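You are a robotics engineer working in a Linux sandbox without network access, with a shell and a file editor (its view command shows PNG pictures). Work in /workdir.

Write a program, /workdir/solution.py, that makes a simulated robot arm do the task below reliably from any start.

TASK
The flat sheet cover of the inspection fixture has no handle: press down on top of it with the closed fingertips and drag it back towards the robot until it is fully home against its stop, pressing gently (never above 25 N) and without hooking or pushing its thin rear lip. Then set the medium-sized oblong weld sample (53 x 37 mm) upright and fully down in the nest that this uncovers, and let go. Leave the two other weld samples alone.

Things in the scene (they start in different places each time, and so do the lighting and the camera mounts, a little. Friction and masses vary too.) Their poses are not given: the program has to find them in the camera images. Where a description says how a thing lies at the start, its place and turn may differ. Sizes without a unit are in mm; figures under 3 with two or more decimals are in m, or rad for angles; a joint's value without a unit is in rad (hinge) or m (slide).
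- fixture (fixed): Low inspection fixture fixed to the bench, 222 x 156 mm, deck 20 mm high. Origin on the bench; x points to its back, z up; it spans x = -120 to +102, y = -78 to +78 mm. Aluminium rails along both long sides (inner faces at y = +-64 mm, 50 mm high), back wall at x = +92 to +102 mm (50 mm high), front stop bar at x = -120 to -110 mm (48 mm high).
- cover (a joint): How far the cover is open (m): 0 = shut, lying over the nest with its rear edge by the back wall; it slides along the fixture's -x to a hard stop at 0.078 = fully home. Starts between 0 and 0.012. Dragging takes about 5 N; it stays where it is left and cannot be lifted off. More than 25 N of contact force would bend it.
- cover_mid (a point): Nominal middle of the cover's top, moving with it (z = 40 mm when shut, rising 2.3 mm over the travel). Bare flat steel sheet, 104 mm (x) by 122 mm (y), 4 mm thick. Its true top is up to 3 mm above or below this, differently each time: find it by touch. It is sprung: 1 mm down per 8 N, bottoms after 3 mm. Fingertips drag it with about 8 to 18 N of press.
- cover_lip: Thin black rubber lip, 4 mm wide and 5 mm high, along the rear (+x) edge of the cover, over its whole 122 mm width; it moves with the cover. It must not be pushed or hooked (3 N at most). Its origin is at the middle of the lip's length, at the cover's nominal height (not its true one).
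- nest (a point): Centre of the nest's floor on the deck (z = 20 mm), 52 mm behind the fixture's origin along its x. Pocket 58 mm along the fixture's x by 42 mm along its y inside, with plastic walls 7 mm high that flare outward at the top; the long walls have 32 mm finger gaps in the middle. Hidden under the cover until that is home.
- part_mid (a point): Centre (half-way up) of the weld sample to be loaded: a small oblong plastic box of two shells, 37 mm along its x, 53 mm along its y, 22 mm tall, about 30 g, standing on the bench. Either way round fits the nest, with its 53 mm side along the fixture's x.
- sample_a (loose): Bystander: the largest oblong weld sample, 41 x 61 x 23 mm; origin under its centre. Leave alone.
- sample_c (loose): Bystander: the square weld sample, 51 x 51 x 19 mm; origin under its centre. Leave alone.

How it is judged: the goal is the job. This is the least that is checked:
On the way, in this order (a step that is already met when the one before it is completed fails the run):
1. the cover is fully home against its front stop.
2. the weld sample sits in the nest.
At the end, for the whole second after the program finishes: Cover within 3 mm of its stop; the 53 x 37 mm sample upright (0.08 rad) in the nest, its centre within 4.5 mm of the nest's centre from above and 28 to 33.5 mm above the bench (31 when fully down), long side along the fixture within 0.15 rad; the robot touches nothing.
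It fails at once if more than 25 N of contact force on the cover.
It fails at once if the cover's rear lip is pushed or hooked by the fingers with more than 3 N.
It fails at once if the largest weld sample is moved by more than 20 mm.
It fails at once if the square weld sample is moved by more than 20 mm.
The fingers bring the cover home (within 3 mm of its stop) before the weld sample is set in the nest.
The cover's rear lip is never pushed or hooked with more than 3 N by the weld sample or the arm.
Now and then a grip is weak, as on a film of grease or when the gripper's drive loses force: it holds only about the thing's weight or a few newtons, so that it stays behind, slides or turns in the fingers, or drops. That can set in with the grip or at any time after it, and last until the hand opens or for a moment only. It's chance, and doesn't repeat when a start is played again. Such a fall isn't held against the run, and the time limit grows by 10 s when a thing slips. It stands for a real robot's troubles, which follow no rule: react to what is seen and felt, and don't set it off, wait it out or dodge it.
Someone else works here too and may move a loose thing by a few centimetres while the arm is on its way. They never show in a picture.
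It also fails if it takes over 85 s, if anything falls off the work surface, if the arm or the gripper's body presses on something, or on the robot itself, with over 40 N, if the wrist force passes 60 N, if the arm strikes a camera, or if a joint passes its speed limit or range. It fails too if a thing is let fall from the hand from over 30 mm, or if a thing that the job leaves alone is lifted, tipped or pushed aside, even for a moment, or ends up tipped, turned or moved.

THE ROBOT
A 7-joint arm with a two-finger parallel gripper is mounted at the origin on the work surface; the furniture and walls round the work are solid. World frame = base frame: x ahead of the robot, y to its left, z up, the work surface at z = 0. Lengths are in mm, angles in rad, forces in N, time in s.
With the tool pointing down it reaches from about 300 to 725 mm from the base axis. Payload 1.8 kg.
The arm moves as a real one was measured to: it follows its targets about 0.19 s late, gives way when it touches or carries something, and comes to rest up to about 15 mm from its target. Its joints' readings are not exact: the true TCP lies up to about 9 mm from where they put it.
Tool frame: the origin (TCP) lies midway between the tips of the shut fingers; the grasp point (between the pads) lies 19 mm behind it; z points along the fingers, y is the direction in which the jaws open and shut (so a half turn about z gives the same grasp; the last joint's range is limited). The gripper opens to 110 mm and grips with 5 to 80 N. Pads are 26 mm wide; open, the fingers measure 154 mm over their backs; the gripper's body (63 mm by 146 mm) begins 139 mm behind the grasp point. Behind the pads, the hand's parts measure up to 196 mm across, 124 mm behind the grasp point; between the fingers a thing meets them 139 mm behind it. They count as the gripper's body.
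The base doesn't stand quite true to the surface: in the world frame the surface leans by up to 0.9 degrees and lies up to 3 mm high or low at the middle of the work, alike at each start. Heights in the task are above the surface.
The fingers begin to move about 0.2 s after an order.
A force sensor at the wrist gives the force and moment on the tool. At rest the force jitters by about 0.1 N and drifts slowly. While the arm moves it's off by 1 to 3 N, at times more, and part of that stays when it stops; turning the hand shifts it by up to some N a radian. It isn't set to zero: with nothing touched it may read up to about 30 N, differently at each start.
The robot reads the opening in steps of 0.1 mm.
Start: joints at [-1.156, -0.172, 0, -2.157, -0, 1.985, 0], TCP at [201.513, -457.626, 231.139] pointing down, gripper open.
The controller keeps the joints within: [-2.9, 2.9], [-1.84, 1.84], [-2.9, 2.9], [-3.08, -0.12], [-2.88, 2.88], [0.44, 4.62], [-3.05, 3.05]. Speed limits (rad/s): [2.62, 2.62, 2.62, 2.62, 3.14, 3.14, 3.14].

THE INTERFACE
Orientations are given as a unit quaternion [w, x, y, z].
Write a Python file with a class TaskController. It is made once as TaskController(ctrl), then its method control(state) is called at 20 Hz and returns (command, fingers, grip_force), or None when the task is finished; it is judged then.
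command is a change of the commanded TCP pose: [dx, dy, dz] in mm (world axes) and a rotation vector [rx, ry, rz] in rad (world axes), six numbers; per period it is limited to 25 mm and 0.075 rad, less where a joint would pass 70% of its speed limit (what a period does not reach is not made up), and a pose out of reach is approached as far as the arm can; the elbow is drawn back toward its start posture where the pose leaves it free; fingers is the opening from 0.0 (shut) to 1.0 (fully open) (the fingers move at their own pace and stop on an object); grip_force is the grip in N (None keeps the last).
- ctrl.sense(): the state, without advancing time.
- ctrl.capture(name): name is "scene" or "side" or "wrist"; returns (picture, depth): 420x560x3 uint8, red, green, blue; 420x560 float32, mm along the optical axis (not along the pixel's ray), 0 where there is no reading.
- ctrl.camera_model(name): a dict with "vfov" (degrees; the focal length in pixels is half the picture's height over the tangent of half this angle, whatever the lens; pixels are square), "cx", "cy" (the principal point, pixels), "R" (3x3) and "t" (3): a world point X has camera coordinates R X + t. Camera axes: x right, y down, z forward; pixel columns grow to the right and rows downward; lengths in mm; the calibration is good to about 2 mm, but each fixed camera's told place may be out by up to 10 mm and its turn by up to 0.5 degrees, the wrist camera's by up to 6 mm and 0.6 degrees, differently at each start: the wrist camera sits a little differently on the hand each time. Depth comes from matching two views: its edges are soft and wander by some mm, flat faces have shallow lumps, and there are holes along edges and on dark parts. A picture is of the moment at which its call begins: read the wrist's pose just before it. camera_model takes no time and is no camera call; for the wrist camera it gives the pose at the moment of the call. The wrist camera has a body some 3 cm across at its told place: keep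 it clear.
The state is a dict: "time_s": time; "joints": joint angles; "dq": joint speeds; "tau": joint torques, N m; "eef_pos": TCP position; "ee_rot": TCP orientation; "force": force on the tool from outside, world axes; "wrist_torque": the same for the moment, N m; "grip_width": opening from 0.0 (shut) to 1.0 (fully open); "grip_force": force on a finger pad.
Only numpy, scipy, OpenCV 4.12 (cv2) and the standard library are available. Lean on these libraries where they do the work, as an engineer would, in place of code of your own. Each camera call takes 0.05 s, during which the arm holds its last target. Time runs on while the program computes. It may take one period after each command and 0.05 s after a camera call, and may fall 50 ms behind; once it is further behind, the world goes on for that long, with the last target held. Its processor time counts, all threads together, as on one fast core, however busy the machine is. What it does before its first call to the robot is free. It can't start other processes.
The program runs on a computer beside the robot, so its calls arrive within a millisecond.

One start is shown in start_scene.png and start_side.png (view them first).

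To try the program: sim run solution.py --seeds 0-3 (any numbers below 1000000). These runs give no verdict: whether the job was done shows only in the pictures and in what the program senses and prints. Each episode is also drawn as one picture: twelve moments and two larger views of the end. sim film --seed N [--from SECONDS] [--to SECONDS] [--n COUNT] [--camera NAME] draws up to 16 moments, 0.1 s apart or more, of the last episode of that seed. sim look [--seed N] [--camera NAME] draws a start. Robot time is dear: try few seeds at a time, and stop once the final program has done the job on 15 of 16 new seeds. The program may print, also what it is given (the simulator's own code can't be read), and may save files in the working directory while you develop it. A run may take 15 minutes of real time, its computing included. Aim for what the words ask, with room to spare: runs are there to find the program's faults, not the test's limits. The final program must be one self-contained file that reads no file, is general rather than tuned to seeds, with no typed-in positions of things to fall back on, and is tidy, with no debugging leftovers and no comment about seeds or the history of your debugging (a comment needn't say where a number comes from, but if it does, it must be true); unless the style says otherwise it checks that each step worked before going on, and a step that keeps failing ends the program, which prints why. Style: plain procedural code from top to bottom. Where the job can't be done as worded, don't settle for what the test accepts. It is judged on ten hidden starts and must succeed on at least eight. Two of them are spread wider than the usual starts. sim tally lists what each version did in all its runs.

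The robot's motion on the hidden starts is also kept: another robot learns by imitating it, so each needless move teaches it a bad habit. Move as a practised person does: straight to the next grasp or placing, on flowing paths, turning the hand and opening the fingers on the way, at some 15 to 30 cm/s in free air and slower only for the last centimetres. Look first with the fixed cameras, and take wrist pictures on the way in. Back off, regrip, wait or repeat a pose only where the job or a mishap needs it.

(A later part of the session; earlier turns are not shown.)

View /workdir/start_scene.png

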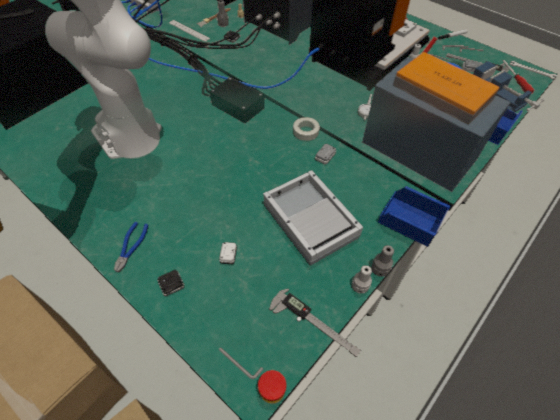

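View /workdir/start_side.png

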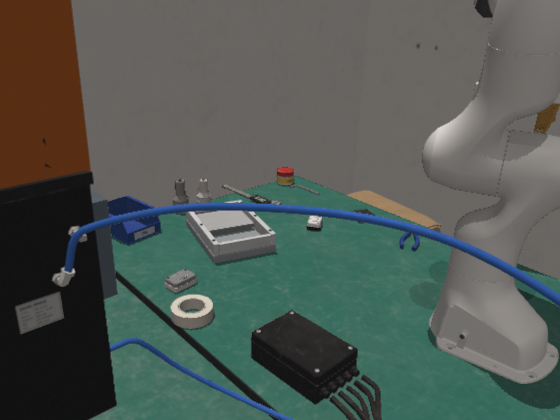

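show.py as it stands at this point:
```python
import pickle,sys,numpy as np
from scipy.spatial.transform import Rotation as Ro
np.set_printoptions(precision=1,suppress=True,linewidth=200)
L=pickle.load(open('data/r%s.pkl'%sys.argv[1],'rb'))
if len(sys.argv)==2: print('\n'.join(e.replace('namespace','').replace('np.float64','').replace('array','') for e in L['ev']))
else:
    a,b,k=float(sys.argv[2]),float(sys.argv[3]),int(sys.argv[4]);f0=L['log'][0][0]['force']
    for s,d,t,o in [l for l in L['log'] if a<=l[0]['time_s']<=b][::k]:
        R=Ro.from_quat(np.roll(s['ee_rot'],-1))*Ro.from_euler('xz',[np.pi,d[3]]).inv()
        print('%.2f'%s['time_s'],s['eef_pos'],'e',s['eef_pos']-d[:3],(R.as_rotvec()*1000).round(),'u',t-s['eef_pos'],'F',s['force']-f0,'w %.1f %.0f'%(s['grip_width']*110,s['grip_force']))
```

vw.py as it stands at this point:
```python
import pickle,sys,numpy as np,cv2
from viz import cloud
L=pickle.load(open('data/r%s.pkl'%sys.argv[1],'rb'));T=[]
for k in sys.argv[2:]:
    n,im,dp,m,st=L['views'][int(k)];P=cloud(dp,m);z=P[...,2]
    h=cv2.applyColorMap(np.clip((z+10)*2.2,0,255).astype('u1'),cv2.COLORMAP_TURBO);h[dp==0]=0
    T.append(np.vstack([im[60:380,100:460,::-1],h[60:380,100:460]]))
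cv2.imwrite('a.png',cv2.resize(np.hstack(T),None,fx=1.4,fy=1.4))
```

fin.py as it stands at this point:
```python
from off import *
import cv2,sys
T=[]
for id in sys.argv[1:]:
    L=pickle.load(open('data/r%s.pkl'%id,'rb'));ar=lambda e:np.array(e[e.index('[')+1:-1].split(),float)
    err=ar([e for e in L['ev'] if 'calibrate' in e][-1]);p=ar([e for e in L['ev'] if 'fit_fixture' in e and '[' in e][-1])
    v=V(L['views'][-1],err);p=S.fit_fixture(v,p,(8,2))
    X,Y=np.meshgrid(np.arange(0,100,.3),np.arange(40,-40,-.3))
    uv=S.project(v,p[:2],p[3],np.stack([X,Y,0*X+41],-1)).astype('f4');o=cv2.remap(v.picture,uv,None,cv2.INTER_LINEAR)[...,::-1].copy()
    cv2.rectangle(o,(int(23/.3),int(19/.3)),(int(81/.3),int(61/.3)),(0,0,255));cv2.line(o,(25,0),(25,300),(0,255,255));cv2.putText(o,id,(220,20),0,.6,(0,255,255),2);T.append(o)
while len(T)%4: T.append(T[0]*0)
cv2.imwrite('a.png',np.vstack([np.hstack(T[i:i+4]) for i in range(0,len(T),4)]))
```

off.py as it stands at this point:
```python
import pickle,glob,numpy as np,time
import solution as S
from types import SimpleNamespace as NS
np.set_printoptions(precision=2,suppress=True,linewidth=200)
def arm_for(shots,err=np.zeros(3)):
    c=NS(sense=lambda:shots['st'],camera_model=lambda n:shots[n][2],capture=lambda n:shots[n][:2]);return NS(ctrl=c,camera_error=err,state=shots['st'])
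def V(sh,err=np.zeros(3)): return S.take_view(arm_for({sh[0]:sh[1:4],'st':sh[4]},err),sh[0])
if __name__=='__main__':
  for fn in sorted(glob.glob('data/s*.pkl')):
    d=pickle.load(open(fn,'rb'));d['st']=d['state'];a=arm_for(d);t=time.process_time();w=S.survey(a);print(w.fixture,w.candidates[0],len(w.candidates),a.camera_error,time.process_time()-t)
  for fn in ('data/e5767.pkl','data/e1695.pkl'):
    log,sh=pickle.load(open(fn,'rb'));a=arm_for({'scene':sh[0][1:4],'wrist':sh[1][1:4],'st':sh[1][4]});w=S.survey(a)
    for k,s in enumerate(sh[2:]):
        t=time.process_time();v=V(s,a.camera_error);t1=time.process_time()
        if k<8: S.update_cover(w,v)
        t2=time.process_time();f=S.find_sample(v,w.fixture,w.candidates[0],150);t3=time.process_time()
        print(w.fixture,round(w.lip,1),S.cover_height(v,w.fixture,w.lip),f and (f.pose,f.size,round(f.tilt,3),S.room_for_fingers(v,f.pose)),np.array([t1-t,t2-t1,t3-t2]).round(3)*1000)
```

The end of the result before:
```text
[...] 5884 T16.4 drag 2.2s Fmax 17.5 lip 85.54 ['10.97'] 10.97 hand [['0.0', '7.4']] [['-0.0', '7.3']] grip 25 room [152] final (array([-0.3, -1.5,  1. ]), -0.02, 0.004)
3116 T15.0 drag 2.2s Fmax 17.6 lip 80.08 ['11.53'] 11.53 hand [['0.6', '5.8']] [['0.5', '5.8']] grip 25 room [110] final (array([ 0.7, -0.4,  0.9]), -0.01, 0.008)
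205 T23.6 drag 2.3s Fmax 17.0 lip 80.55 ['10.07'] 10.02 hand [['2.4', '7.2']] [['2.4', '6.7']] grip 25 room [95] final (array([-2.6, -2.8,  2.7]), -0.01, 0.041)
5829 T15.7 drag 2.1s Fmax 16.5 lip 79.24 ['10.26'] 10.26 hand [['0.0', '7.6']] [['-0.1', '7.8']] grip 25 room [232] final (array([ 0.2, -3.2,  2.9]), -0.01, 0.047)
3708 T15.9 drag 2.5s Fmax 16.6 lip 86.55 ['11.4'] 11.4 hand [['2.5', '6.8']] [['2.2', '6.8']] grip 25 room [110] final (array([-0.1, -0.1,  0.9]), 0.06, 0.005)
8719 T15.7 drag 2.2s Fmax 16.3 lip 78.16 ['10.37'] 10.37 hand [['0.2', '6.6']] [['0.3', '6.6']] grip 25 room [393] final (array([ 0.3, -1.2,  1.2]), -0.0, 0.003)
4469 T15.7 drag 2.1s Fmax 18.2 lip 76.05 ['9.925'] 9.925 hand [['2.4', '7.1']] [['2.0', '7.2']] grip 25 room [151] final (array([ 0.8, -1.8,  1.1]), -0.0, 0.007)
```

```bash
cd /workdir; python3 show.py 5829 | sed -n '/>> carry/,$p' | cut -c1-140; python3 show.py 5829 12.3 15.4 2;python3 show.py 205 | sed -n '/>> carry/,$p' | grep -v -e lip -e cover_h -e room| cut -c1-120; python3 show.py 205 12.5 15.4 2; python3 vw.py 5829 -4 -3 -2 -1; cp a.png b.png; python3 fin.py 2604 5884 3116 205 5829 3708 8719 4469
```

View /workdir/a.png

View /workdir/b.png

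```text
10.80 >> carry_to_nest
11.70 sample_in_hand 15 (offset=(0.06127754143382677), hang=(7.697282781145633))
11.95 sample_in_hand 16 (offset=(0.08891943566767008), hang=(7.882342459221281))
12.20 sample_in_hand 17 (offset=(-0.03404352105612782), hang=(7.7330049797878235))
12.45 sample_in_hand 18 (offset=(0.23448531691249996), hang=(7.76754679611612))
12.45 fit_fixture 18 [578.16  89.13   4.15   0.16]
12.70 sample_in_hand 19 (offset=(-0.18736334873703236), hang=(7.743684001321429))
12.70 fit_fixture 19 [579.37  88.93   4.87   0.16]
12.95 sample_in_hand 20 (offset=(-0.053207558986122144), hang=(7.818902040209625))
12.95 fit_fixture 20 [578.8   88.64   5.32   0.16]
13.20 sample_in_hand 21 (offset=(-0.027905609898576655), hang=(7.775935025315283))
13.20 fit_fixture 21 [578.76  88.67   5.42   0.16]
13.45 sample_in_hand 22 (offset=(-0.17183149701439882), hang=(7.809323259600347))
13.45 fit_fixture 22 [578.46  88.6    5.35   0.16]
14.70 << carry_to_nest True
14.70 >> let_go
15.75 << let_go None
15.80 fit_fixture 23 [578.39  88.69   5.23   0.16]
15.80 find_lip 23 9.352272727272727
15.80 cover_height 23 41.075478
15.80 find_lip 23 10.260245901639344
15.80 find_sample 23 (pose=([630.47,  93.87,  28.12,   0.15]), tilt=(0.046958894276904875), mismatch=(2.1620583574899075), size=([54.59, 35.
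15.80 sits_in_nest 23 True
12.30 [594.   -5.7  85.2] e [-1.2  5.   1.3] [  7. -15.   0.] u [ 8.6 23.  -1.1] F [-0.1  0.7 -0. ] w 34.9 25
12.45 [600.5  14.8  84.6] e [-1.6  2.2  0.8] [  5. -13.   6.] u [ 7.1 20.9 -0.1] F [-0.9  0.9 -0.6] w 34.9 25
12.55 [604.7  31.1  84.7] e [-1.9  2.9  0.8] [  6. -12.   0.] u [10.8 24.8 -0.4] F [-0.4  0.5 -0.3] w 34.9 25
12.70 [611.8  54.   85.2] e [-1.7  2.5  1.3] [  4. -13.   7.] u [ 7.9 14.9 -1.3] F [-0.2  1.  -0.5] w 34.9 25
12.80 [616.2  68.3  85.2] e [-2.1  1.6  1.3] [  5. -13.  -2.] u [ 8.8 14.7 -1.7] F [-1.   1.4 -0.7] w 34.9 25
12.95 [621.9  83.9  84.6] e [-2.8 -1.5  0.8] [  3. -11. -13.] u [ 6.6  7.  -0.8] F [-1.   1.4 -0.5] w 34.9 25
13.05 [625.7  91.9  84.3] e [-2.1 -1.   0.4] [  4. -10. -16.] u [ 4.4  1.9 -1.4] F [-0.7  1.8 -0.3] w 34.9 25
13.20 [629.3  98.   83.3] e [-0.9  0.6 -0.5] [  4.  -8. -12.] u [ 0.9 -4.8 -2.7] F [-1.   1.1 -0. ] w 34.9 25
13.30 [630.5  98.9  81.7] e [-0.2  1.5 -1.9] [ 5. -6. -3.] u [-0.6 -7.3 -6.1] F [-0.6  1.2 -0.1] w 34.9 25
13.45 [629.7  96.6  77.3] e [-0.7 -0.6 -2.1] [ 2. -0. -4.] u [ 0.3 -4.1 -7. ] F [-0.6  1.1 -0.4] w 34.9 25
13.55 [628.3  95.3  73.3] e [-2.  -1.9  0.1] [-0.  6. -3.] u [  3.3  -0.5 -13.3] F [-0.5  1.2 -0.2] w 34.9 25
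13.65 [626.4  95.3  68.5] e [-3.7 -1.8  3. ] [-2. 13. -1.] u [  6.8  -1.  -16.9] F [-0.6  1.  -0.2] w 34.9 25
13.75 [626.8  96.1  62. ] e [-3.3 -0.9  3.6] [-2. 14.  1.] u [  6.9  -2.4 -14.3] F [-0.6  1.3 -0.4] w 34.9 25
13.85 [628.6  96.4  54.9] e [-1.4 -0.6  1.3] [-2. 12.  2.] u [ 3.  -2.9 -8.2] F [-0.3  1.2 -0.8] w 34.9 25
13.95 [628.8  95.8  49.3] e [-1.3 -1.2 -1. ] [-4. 13.  1.] u [ 3.7 -1.2 -3.3] F [-0.8  1.  -0.7] w 34.9 25
14.05 [629.3  95.3  46.6] e [-0.7 -1.7 -1. ] [-5. 13.  1.] u [ 3.8  0.1 -3.7] F [-0.8  1.  -0.8] w 34.9 25
14.15 [631.2  95.6  46. ] e [ 1.3 -1.4  0.9] [-6.  7.  1.] u [-0.1 -0.3 -7.7] F [-0.6  1.1 -0. ] w 34.9 25
14.25 [631.7  95.7  44.6] e [ 1.8 -1.3  2. ] [-7.  4.  2.] u [-1.1 -0.3 -9.8] F [-0.8  1.3 -0.1] w 34.9 25
14.35 [630.9  95.3  41.6] e [ 1.  -1.6  1.5] [-8.  4.  3.] u [ 0.3  0.4 -8.8] F [-0.6  1.2 -0.6] w 34.9 25
14.45 [630.8  94.9  38.1] e [ 0.8 -2.1  0.5] [-9.  3.  3.] u [ 0.4  0.8 -6.9] F [-0.7  0.9 -0.2] w 34.9 25
14.55 [631.   95.   36.7] e [ 1.1 -1.9  1.6] [-9.  1.  4.] u [ 0.2  0.7 -8.4] F [-1.6  1.6  3.8] w 34.9 25
14.65 [631.1  95.1  36.6] e [ 1.2 -1.9  4. ] [-10.   1.   4.] u [  0.1   0.6 -14.4] F [-2.3  1.6  4.7] w 34.9 25
14.75 [631.5  95.1  36.5] e [ 0.3  0.  -0. ] [-9. -0.  3.] u [ -0.3   0.6 -15.9] F [-2.9  1.5  8. ] w 34.9 25
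14.85 [632.1  95.2  36.4] e [ 0.9  0.1 -0.1] [-7. -2.  3.] u [ -0.9   0.5 -15.9] F [-3.1  1.8  8.9] w 34.9 25
14.95 [632.5  95.2  35.9] e [0. 0. 0.] [-7. -3.  3.] u [ -1.3   0.5 -15.3] F [-0.3  1.3  1.2] w 43.3 0
15.05 [632.2  93.9  31. ] e [-0.3 -1.2 -4.9] [-7. -4.  3.] u [-0.1  1.4  3.5] F [-0.5  1.6 -0.3] w 50.9 0
15.15 [631.2  92.6  28.3] e [-1.3 -2.5 -7.6] [-7. -0.  3.] u [ 1.3  2.5 17.1] F [-1.  1. -1.] w 51.9 0
15.25 [633.5  92.4  31.5] e [ 1.  -2.7 -4.8] [-5. -6.  3.] u [-1.   2.7 23.1] F [-0.7  0.9 -1.1] w 52.0 0
15.35 [637.6  92.9  38.6] e [ 5.1 -2.3 -1.5] [ -3. -17.   3.] u [-7.   2.1 26.4] F [-0.7  1.1 -1.1] w 52.0 0
11.00 >> carry_to_nest
11.90 sample_in_hand 14 (offset=(2.4776973804104214), hang=(7.289709310107021))
12.15 sample_in_hand 15 (offset=(2.4009971668937915), hang=(7.393657588440439))
12.40 sample_in_hand 16 (offset=(2.3029466190434453), hang=(7.2104480212441535))
12.65 sample_in_hand 17 (offset=(2.4318223575982008), hang=(7.323505685596131))
12.90 sample_in_hand 18 (offset=(2.395504008196362), hang=(7.323484835113099))
13.15 sample_in_hand 19 (offset=(1.9908384061680895), hang=(7.36406289439269))
13.15 fit_fixture 19 [538.24 151.05   5.07   0.17]
13.40 sample_in_hand 20 (offset=(1.9348345968177367), hang=(7.307427210882121))
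13.40 fit_fixture 20 [537.87 151.1    6.07   0.16]
13.65 sample_in_hand 21 (offset=(2.325662553468219), hang=(7.3373958486575885))
13.65 fit_fixture 21 [537.82 151.09   6.44   0.16]
13.90 sample_in_hand 22 (offset=(2.240161410395295), hang=(7.328296535294975))
13.90 fit_fixture 22 [537.4  150.95   6.37   0.16]
14.15 fit_fixture 23 [537.42 151.34   6.35   0.16]
15.45 << carry_to_nest True
15.45 >> let_go
16.50 << let_go None
16.55 fit_fixture 24 [537.22 151.04   6.28   0.16]
16.55 find_sample 24 (pose=([590.31, 155.79,  29.07,   0.18]), tilt=(0.06155092390320761), mismatch=(1.042384345827881),
16.55 sits_in_nest 24 False
16.55 >> look_for_sample
17.25 fit_fixture 25 [537.82 149.76   6.31   0.16]
17.25 find_sample 25 (pose=([590.69, 155.19,  29.15,   0.15]), tilt=(0.05139538475772454), mismatch=(1.0465214012947042)
17.25 << look_for_sample 
17.25 sits_in_nest 25 False
17.25 >> reach_sample
17.30 find_sample 26 (pose=([590.95, 154.75,  29.12,   0.15]), tilt=(0.04312976623324782), mismatch=(0.7299599846914773)
17.50 find_sample 27 (pose=([591.77, 154.64,  29.2 ,   0.18]), tilt=(0.05191339718711585), mismatch=(1.1865487769495207)
17.75 find_sample 28 (pose=([590.68, 155.19,  29.12,   0.15]), tilt=(0.04861217139444007), mismatch=(0.6310556400822906)
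18.00 find_sample 29 (pose=([590.94, 154.72,  29.01,   0.15]), tilt=(0.06027914316052367), mismatch=(1.5891124792971212)
18.25 find_sample 30 (pose=([590.01, 155.71,  29.1 ,   0.18]), tilt=(0.05602676874079466), mismatch=(3.0263601537585374)
18.50 find_sample 31 (pose=([589.9 , 156.35,  29.06,   0.17]), tilt=(0.05784678799340275), mismatch=(2.0125022228890765)
18.95 << reach_sample (([589.9 , 156.35,  29.06,   0.17]), True)
18.95 >> close_on_sample
19.35 << close_on_sample True
19.35 >> carry_to_nest
20.15 sample_in_hand 32 (offset=(2.567998019233346), hang=(6.979335139436616))
20.15 fit_fixture 32 [537.09 151.46   6.28   0.16]
20.40 sample_in_hand 33 (offset=(2.1970070977080525), hang=(6.949178637784095))
20.40 fit_fixture 33 [537.15 150.9    6.37   0.16]
20.65 sample_in_hand 34 (offset=(2.403457583368625), hang=(6.74521008659694))
20.65 fit_fixture 34 [537.24 151.01   6.36   0.16]
21.90 << carry_to_nest True
21.90 >> let_go
23.00 << let_go None
23.05 fit_fixture 35 [537.02 151.09   6.29   0.16]
23.05 find_sample 35 (pose=([586.43, 155.96,  28.94,   0.14]), tilt=(0.05861525819250322), mismatch=(0.9728566517090318)
23.05 sits_in_nest 35 False
23.05 >> look_for_sample
23.75 fit_fixture 36 [537.84 149.81   6.34   0.16]
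23.75 find_sample 36 (pose=([587.09, 154.89,  29.05,   0.15]), tilt=(0.041354119198522325), mismatch=(1.1752486840375957
23.75 << look_for_sample 
23.75 sits_in_nest 36 True
12.50 [576.1 -61.9  83. ] e [ 1.4  6.3 -1.5] [  9.   3. -12.] u [-3.1 43.2  2.7] F [ 1.8 -0.3  0.1] w 34.9 25
12.65 [577.1 -26.2  83.7] e [ 0.3  4.6 -0.8] [ 8.  4. -7.] u [-2.3 35.8  1.7] F [ 1.1 -1.  -0.1] w 34.9 25
12.75 [577.6   2.4  83.9] e [-0.5  8.2 -0.7] [  9.   4. -10.] u [-0.9 36.8  2. ] F [ 2.   0.6 -0.1] w 34.9 25
12.90 [576.6  39.9  84.4] e [-3.6  8.3 -0.2] [ 7.  4. -4.] u [ 3.  25.2  1.2] F [ 3.3  0.2 -0.9] w 34.9 25
13.00 [575.   61.9  84.8] e [-6.6  5.3  0.2] [  7.   3. -11.] u [ 9.6 41.   0.5] F [ 2.4 -0.3 -1.3] w 34.9 25
13.15 [576.6  95.3  86.8] e [-7.1  1.3  2.2] [ 5. -5. -6.] u [10.1 31.5 -2.3] F [3.1 0.  0.1] w 34.9 25
13.25 [579.3 119.8  87.6] e [-5.8  1.3  3.1] [  9. -10. -14.] u [ 6.1 24.1 -4.6] F [ 2.7  1.6 -0.2] w 34.9 25
13.40 [582. 146.  86.] e [-4.7 -1.5  1.4] [ 10. -14. -19.] u [ 4.4  7.1 -2.1] F [ 2.1  1.5 -0.4] w 34.9 25
13.50 [583.7 156.1  84.4] e [-3.5 -1.6 -0.1] [ 10. -15. -18.] u [3.5 1.1 0.2] F [ 2.9  1.  -0.5] w 34.9 25
13.65 [585.7 162.3  83.6] e [-1.8  1.8 -0.9] [ 10. -12. -13.] u [ 1.7 -7.3 -1.2] F [ 2.7  1.4 -0.1] w 34.9 25
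13.75 [587.1 161.8  83. ] e [-0.4  2.2 -1.3] [  9. -11.  -8.] u [-0.6 -9.5 -7. ] F [2.7 1.2 0.2] w 34.9 25
13.90 [586.9 157.2  78.8] e [-0.4 -2.1 -1.5] [ 5. -5. -8.] u [-0.5 -2.1 -8.4] F [3.2 0.5 0.1] w 34.9 25
14.00 [585.3 155.9  74.1] e [-2.  -3.4  0.1] [ 2.  2. -7.] u [  3.1   1.7 -13.5] F [3.2 0.3 0. ] w 34.9 25
14.15 [582.2 157.4  65.6] e [-4.8 -1.8  3.3] [-1. 12. -1.] u [  8.2  -1.  -11.4] F [ 2.1  0.5 -0.4] w 34.9 25
14.25 [583.  158.4  59.5] e [-3.9 -0.6  3.3] [-1. 12.  2.] u [ 7.4 -3.2 -9.5] F [ 2.8  1.  -0.5] w 34.9 25
14.35 [584.4 158.1  54.3] e [-2.3 -0.9  1.4] [-1. 11.  1.] u [ 5.2 -2.1 -4.4] F [ 2.8  0.8 -0.4] w 34.9 25
14.45 [584.7 156.9  50.9] e [-1.9 -2.  -1.1] [-2. 11.  0.] u [ 5.8  0.7 -0.3] F [ 3.1  0.3 -0.5] w 34.9 25
14.55 [585.4 156.9  50. ] e [-1.2 -2.  -1.9] [-3. 10.  1.] u [ 5.6  1.1 -0.6] F [ 2.6  0.6 -0.4] w 34.9 25
14.65 [586.5 157.8  50.2] e [-0.  -1.2 -0.8] [-4.  6.  3.] u [ 3.5 -0.3 -4.4] F [ 2.9  0.7 -0.1] w 34.9 25
14.75 [587.  158.1  50. ] e [ 0.5 -1.   1.3] [-5.  4.  5.] u [ 2.9 -0.4 -8.5] F [ 2.8  0.7 -0.2] w 34.9 25
14.85 [587.8 157.8  48.5] e [ 1.2 -1.4  2.2] [-6.  2.  5.] u [  2.    0.8 -10.2] F [ 2.5  0.6 -0.4] w 34.9 25
14.95 [588.9 157.6  45.4] e [ 2.3 -1.6  1.7] [-6. -0.  4.] u [-0.5  1.5 -9.1] F [2.7 0.6 0.1] w 34.9 25
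15.05 [588.8 157.4  41.6] e [ 2.3 -1.8  0.4] [-7.  0.  4.] u [-0.8  1.9 -6.9] F [ 2.8  0.6 -0.2] w 34.9 25
15.15 [588.4 157.4  38.4] e [ 1.8 -1.8 -0.3] [-8.  1.  5.] u [-0.3  1.9 -5.9] F [ 3.2  0.7 -0.2] w 34.9 25
15.25 [588.6 157.5  37.5] e [ 2.  -1.7  1.2] [-9. -1.  6.] u [-0.6  1.8 -8.5] F [1.7 0.5 4.1] w 34.9 25
15.35 [589.  157.4  37.4] e [ 2.4 -1.7  3.7] [-9. -2.  6.] u [ -1.    1.8 -14. ] F [1.4 1.2 5.1] w 34.9 25
```

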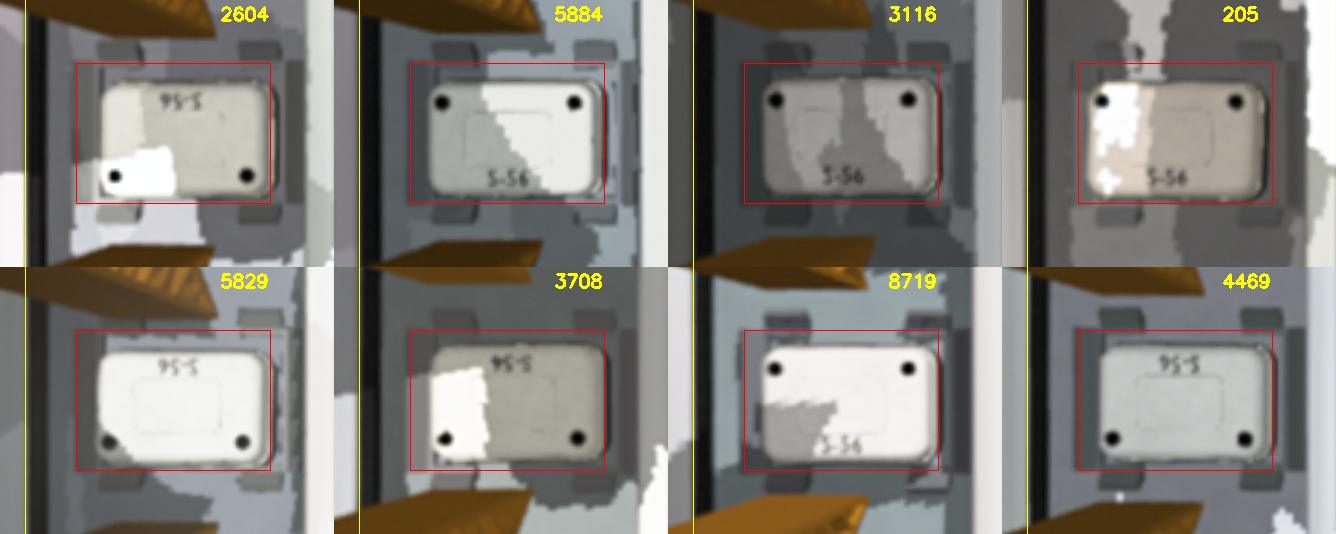

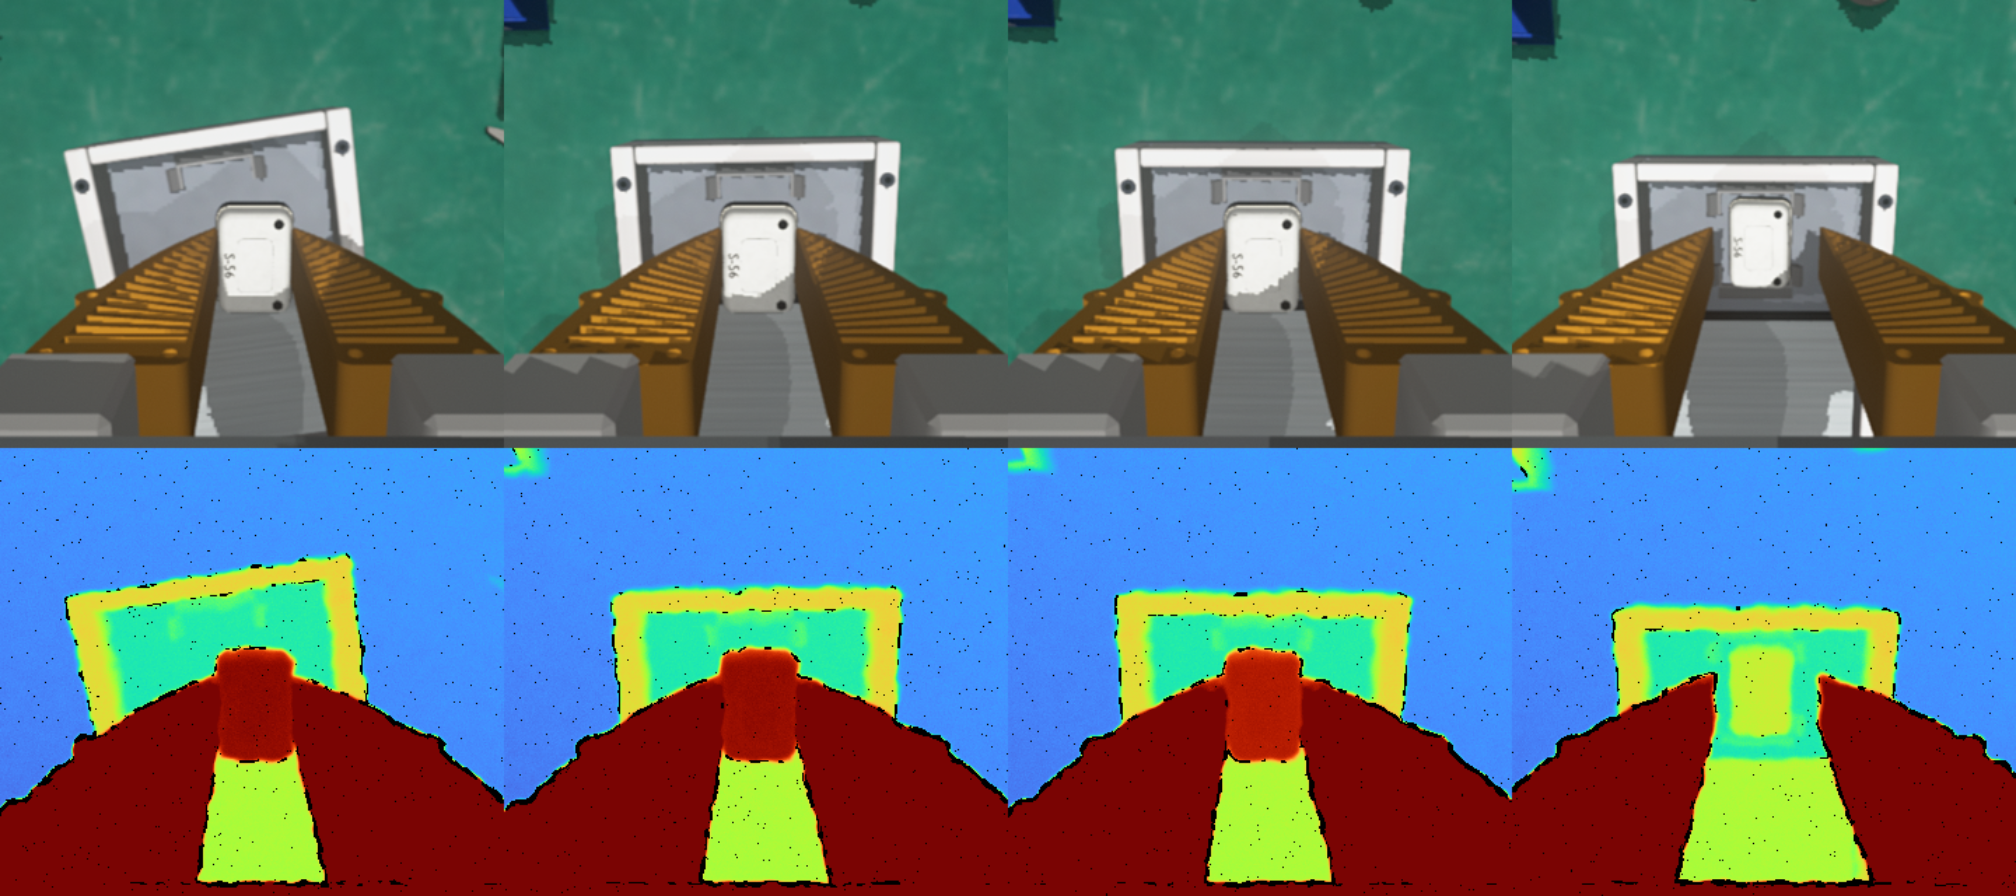

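```bash
cd /workdir; cat > scr.py <<'E'
from off import *
import cv2,sys
for id in sys.argv[1:]:
    L=pickle.load(open('data/r%s.pkl'%id,'rb'));ar=lambda e:np.array(e[e.index('[')+1:-1].split(),float)
    err=ar([e for e in L['ev'] if 'calibrate' in e][-1]);t0=float([e for e in L['ev'] if '>> carry' in e][0].split()[0]);print(id)
    for e in [e for e in L['ev'] if 'fit_fixture' in e and '[' in e and float(e.split()[0])>t0][1:9]:
        v=V(L['views'][int(e.split()[2])],err);p=S.fit_fixture(v,ar(e),(8,2))
        X,Y=np.meshgrid(np.arange(70,95,.1),np.arange(-80,80,.1))
        uv=S.project(v,p[:2],p[3],np.stack([X,Y,0*X+50],-1)).astype('f4');o=cv2.remap(v.picture,uv,None,cv2.INTER_LINEAR)
        g=cv2.GaussianBlur(o.max(-1).astype('f4'),(0,0),12);r=[]
        for sg in(-1,1):
            m=(abs(X-82)<6)&(abs(Y-71*sg)<3.5);i=np.where(m,g,999).argmin();r+=[[X.flat[i],Y.flat[i]]]
        r=np.array(r);print('  tcp',S.in_frame(p,v.tcp),'nest',S.pose_on(p,52,0,0)[:2],'yaw %.3f'%p[3],'screws',r.mean(0),r[1]-r[0],'slope',v.bench[:2]*100)
E
python3 scr.py 205 5829 2604 3708 4469 13044
```

```text
205
  tcp [ 40.84 -19.23  81.35] nest [589.03 159.57] yaw 0.164 screws [81.3  -0.05] [  0.  141.9] slope [ 1.32 -0.83]
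  tcp [48.38  2.37 77.93] nest [589.02 159.4 ] yaw 0.161 screws [81.45 -0.2 ] [ -0.3 142. ] slope [ 1.42 -0.76]
  tcp [50.7  -0.23 74.92] nest [588.59 159.18] yaw 0.159 screws [81.7  -0.15] [ -0.4 141.9] slope [ 1.4  -0.77]
  tcp [45.78 -1.91 62.9 ] nest [588.62 159.5 ] yaw 0.158 screws [81.55  0.05] [ -0.7 141.9] slope [ 1.41 -0.76]
  tcp [59.69 -4.22 79.55] nest [588.39 159.4 ] yaw 0.161 screws [81.6 -0.4] [ -0.2 142.2] slope [ 1.37 -0.76]
  tcp [ 54.05  -0.04 101.74] nest [588.95 158.37] yaw 0.160 screws [81.45 -0.3 ] [ -0.1 142. ] slope [ 1.39 -0.87]
  tcp [56.75 -3.6  68.56] nest [588.26 159.74] yaw 0.161 screws [81.5  -0.35] [ -0.2 142.3] slope [ 1.33 -0.76]
  tcp [55.82 -1.95 80.21] nest [588.34 159.14] yaw 0.159 screws [81.65 -0.2 ] [ -0.3 141.8] slope [ 1.36 -0.77]
5829
  tcp [ 22.44 -46.79  79.49] nest [630.84  97.38] yaw 0.165 screws [80.75  0.65] [ -0.1 140.9] slope [ 1.82 -0.91]
  tcp [ 38.94 -16.06  78.84] nest [630.26  97.11] yaw 0.163 screws [82.05  0.7 ] [ -0.1 141. ] slope [ 1.97 -0.68]
  tcp [50.14 -0.03 77.74] nest [630.24  97.01] yaw 0.161 screws [82.2  0.5] [  0. 141.] slope [ 2.07 -0.56]
  tcp [52.4   0.44 73.13] nest [629.91  97.16] yaw 0.163 screws [82.3   0.15] [  0.4 140.9] slope [ 2.09 -0.54]
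  tcp [60.43 -4.9  78.99] nest [629.85  97.11] yaw 0.161 screws [82.1   0.35] [  0.2 141.3] slope [ 1.99 -0.54]
2604
  tcp [44.17 -2.43 79.11] nest [678.77  77.34] yaw -0.121 screws [81.8  0.4] [  0.  141.2] slope [ 1.39 -0.65]
  tcp [49.76  3.44 74.25] nest [678.58  77.62] yaw -0.122 screws [81.9  0.6] [ -0.2 141. ] slope [ 1.4  -0.65]
  tcp [49.61 -3.31 64.93] nest [678.29  77.73] yaw -0.121 screws [81.95  0.5 ] [  0.1 141.2] slope [ 1.35 -0.66]
  tcp [48.85 -1.66 49.48] nest [678.26  78.01] yaw -0.119 screws [81.9  0.5] [  0.2 141.2] slope [ 1.31 -0.64]
  tcp [59.82 -1.33 82.79] nest [678.54  77.41] yaw -0.121 screws [81.85  0.45] [  0.1 141.1] slope [ 1.38 -0.64]
3708
  tcp [ 34.2  -38.42  77.95] nest [639.01  -3.83] yaw -0.188 screws [81.35  0.55] [ -0.1 139.9] slope [ 0.85 -0.28]
  tcp [44.55 -4.68 77.92] nest [639.43  -3.43] yaw -0.186 screws [81.75 -0.2 ] [  0.5 141.2] slope [ 1.03 -0.24]
  tcp [49.27  2.12 73.24] nest [639.42  -3.2 ] yaw -0.187 screws [81.9 -0.2] [  0.2 141.2] slope [ 1.1  -0.21]
  tcp [46.48 -2.66 64.1 ] nest [639.38  -3.02] yaw -0.187 screws [81.75 -0.25] [  0.1 141.3] slope [ 1.09 -0.22]
  tcp [46.82 -1.63 48.98] nest [639.16  -2.65] yaw -0.181 screws [81.95 -0.4 ] [  0.9 141.4] slope [ 1.11 -0.17]
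  tcp [55.95  3.57 81.91] nest [639.47  -3.38] yaw -0.185 screws [81.85 -0.2 ] [  0.5 141.2] slope [ 1.11 -0.23]
4469
  tcp [49.43 -5.02 79.56] nest [527.15 180.98] yaw -0.177 screws [81.95  0.4 ] [ -0.1 141.4] slope [1.43 0.36]
  tcp [49.06  3.19 75.05] nest [527.27 181.25] yaw -0.178 screws [81.95  0.25] [ -0.3 141.5] slope [1.44 0.41]
  tcp [49.01 -3.83 66.82] nest [526.89 181.28] yaw -0.178 screws [82.05  0.45] [ -0.5 141.3] slope [1.45 0.41]
  tcp [56.5   0.36 83.04] nest [527.32 181.16] yaw -0.174 screws [81.85  0.3 ] [  0.3 141.4] slope [1.45 0.41]
13044
  tcp [43.66 -7.64 80.23] nest [571.7   46.57] yaw -0.223 screws [81.6 -0.3] [ -0.2 142.2] slope [ 0.83 -0.29]
  tcp [51.35  7.1  78.65] nest [571.76  46.53] yaw -0.223 screws [81.75 -0.25] [ -0.1 142.3] slope [ 0.91 -0.27]
  tcp [49.8  -0.91 69.55] nest [571.6   46.79] yaw -0.224 screws [81.75 -0.  ] [ -0.3 142. ] slope [ 0.87 -0.26]
  tcp [56.03  2.4  83.88] nest [571.8   46.43] yaw -0.221 screws [81.7  -0.35] [  0.2 142.3] slope [ 0.88 -0.27]
```

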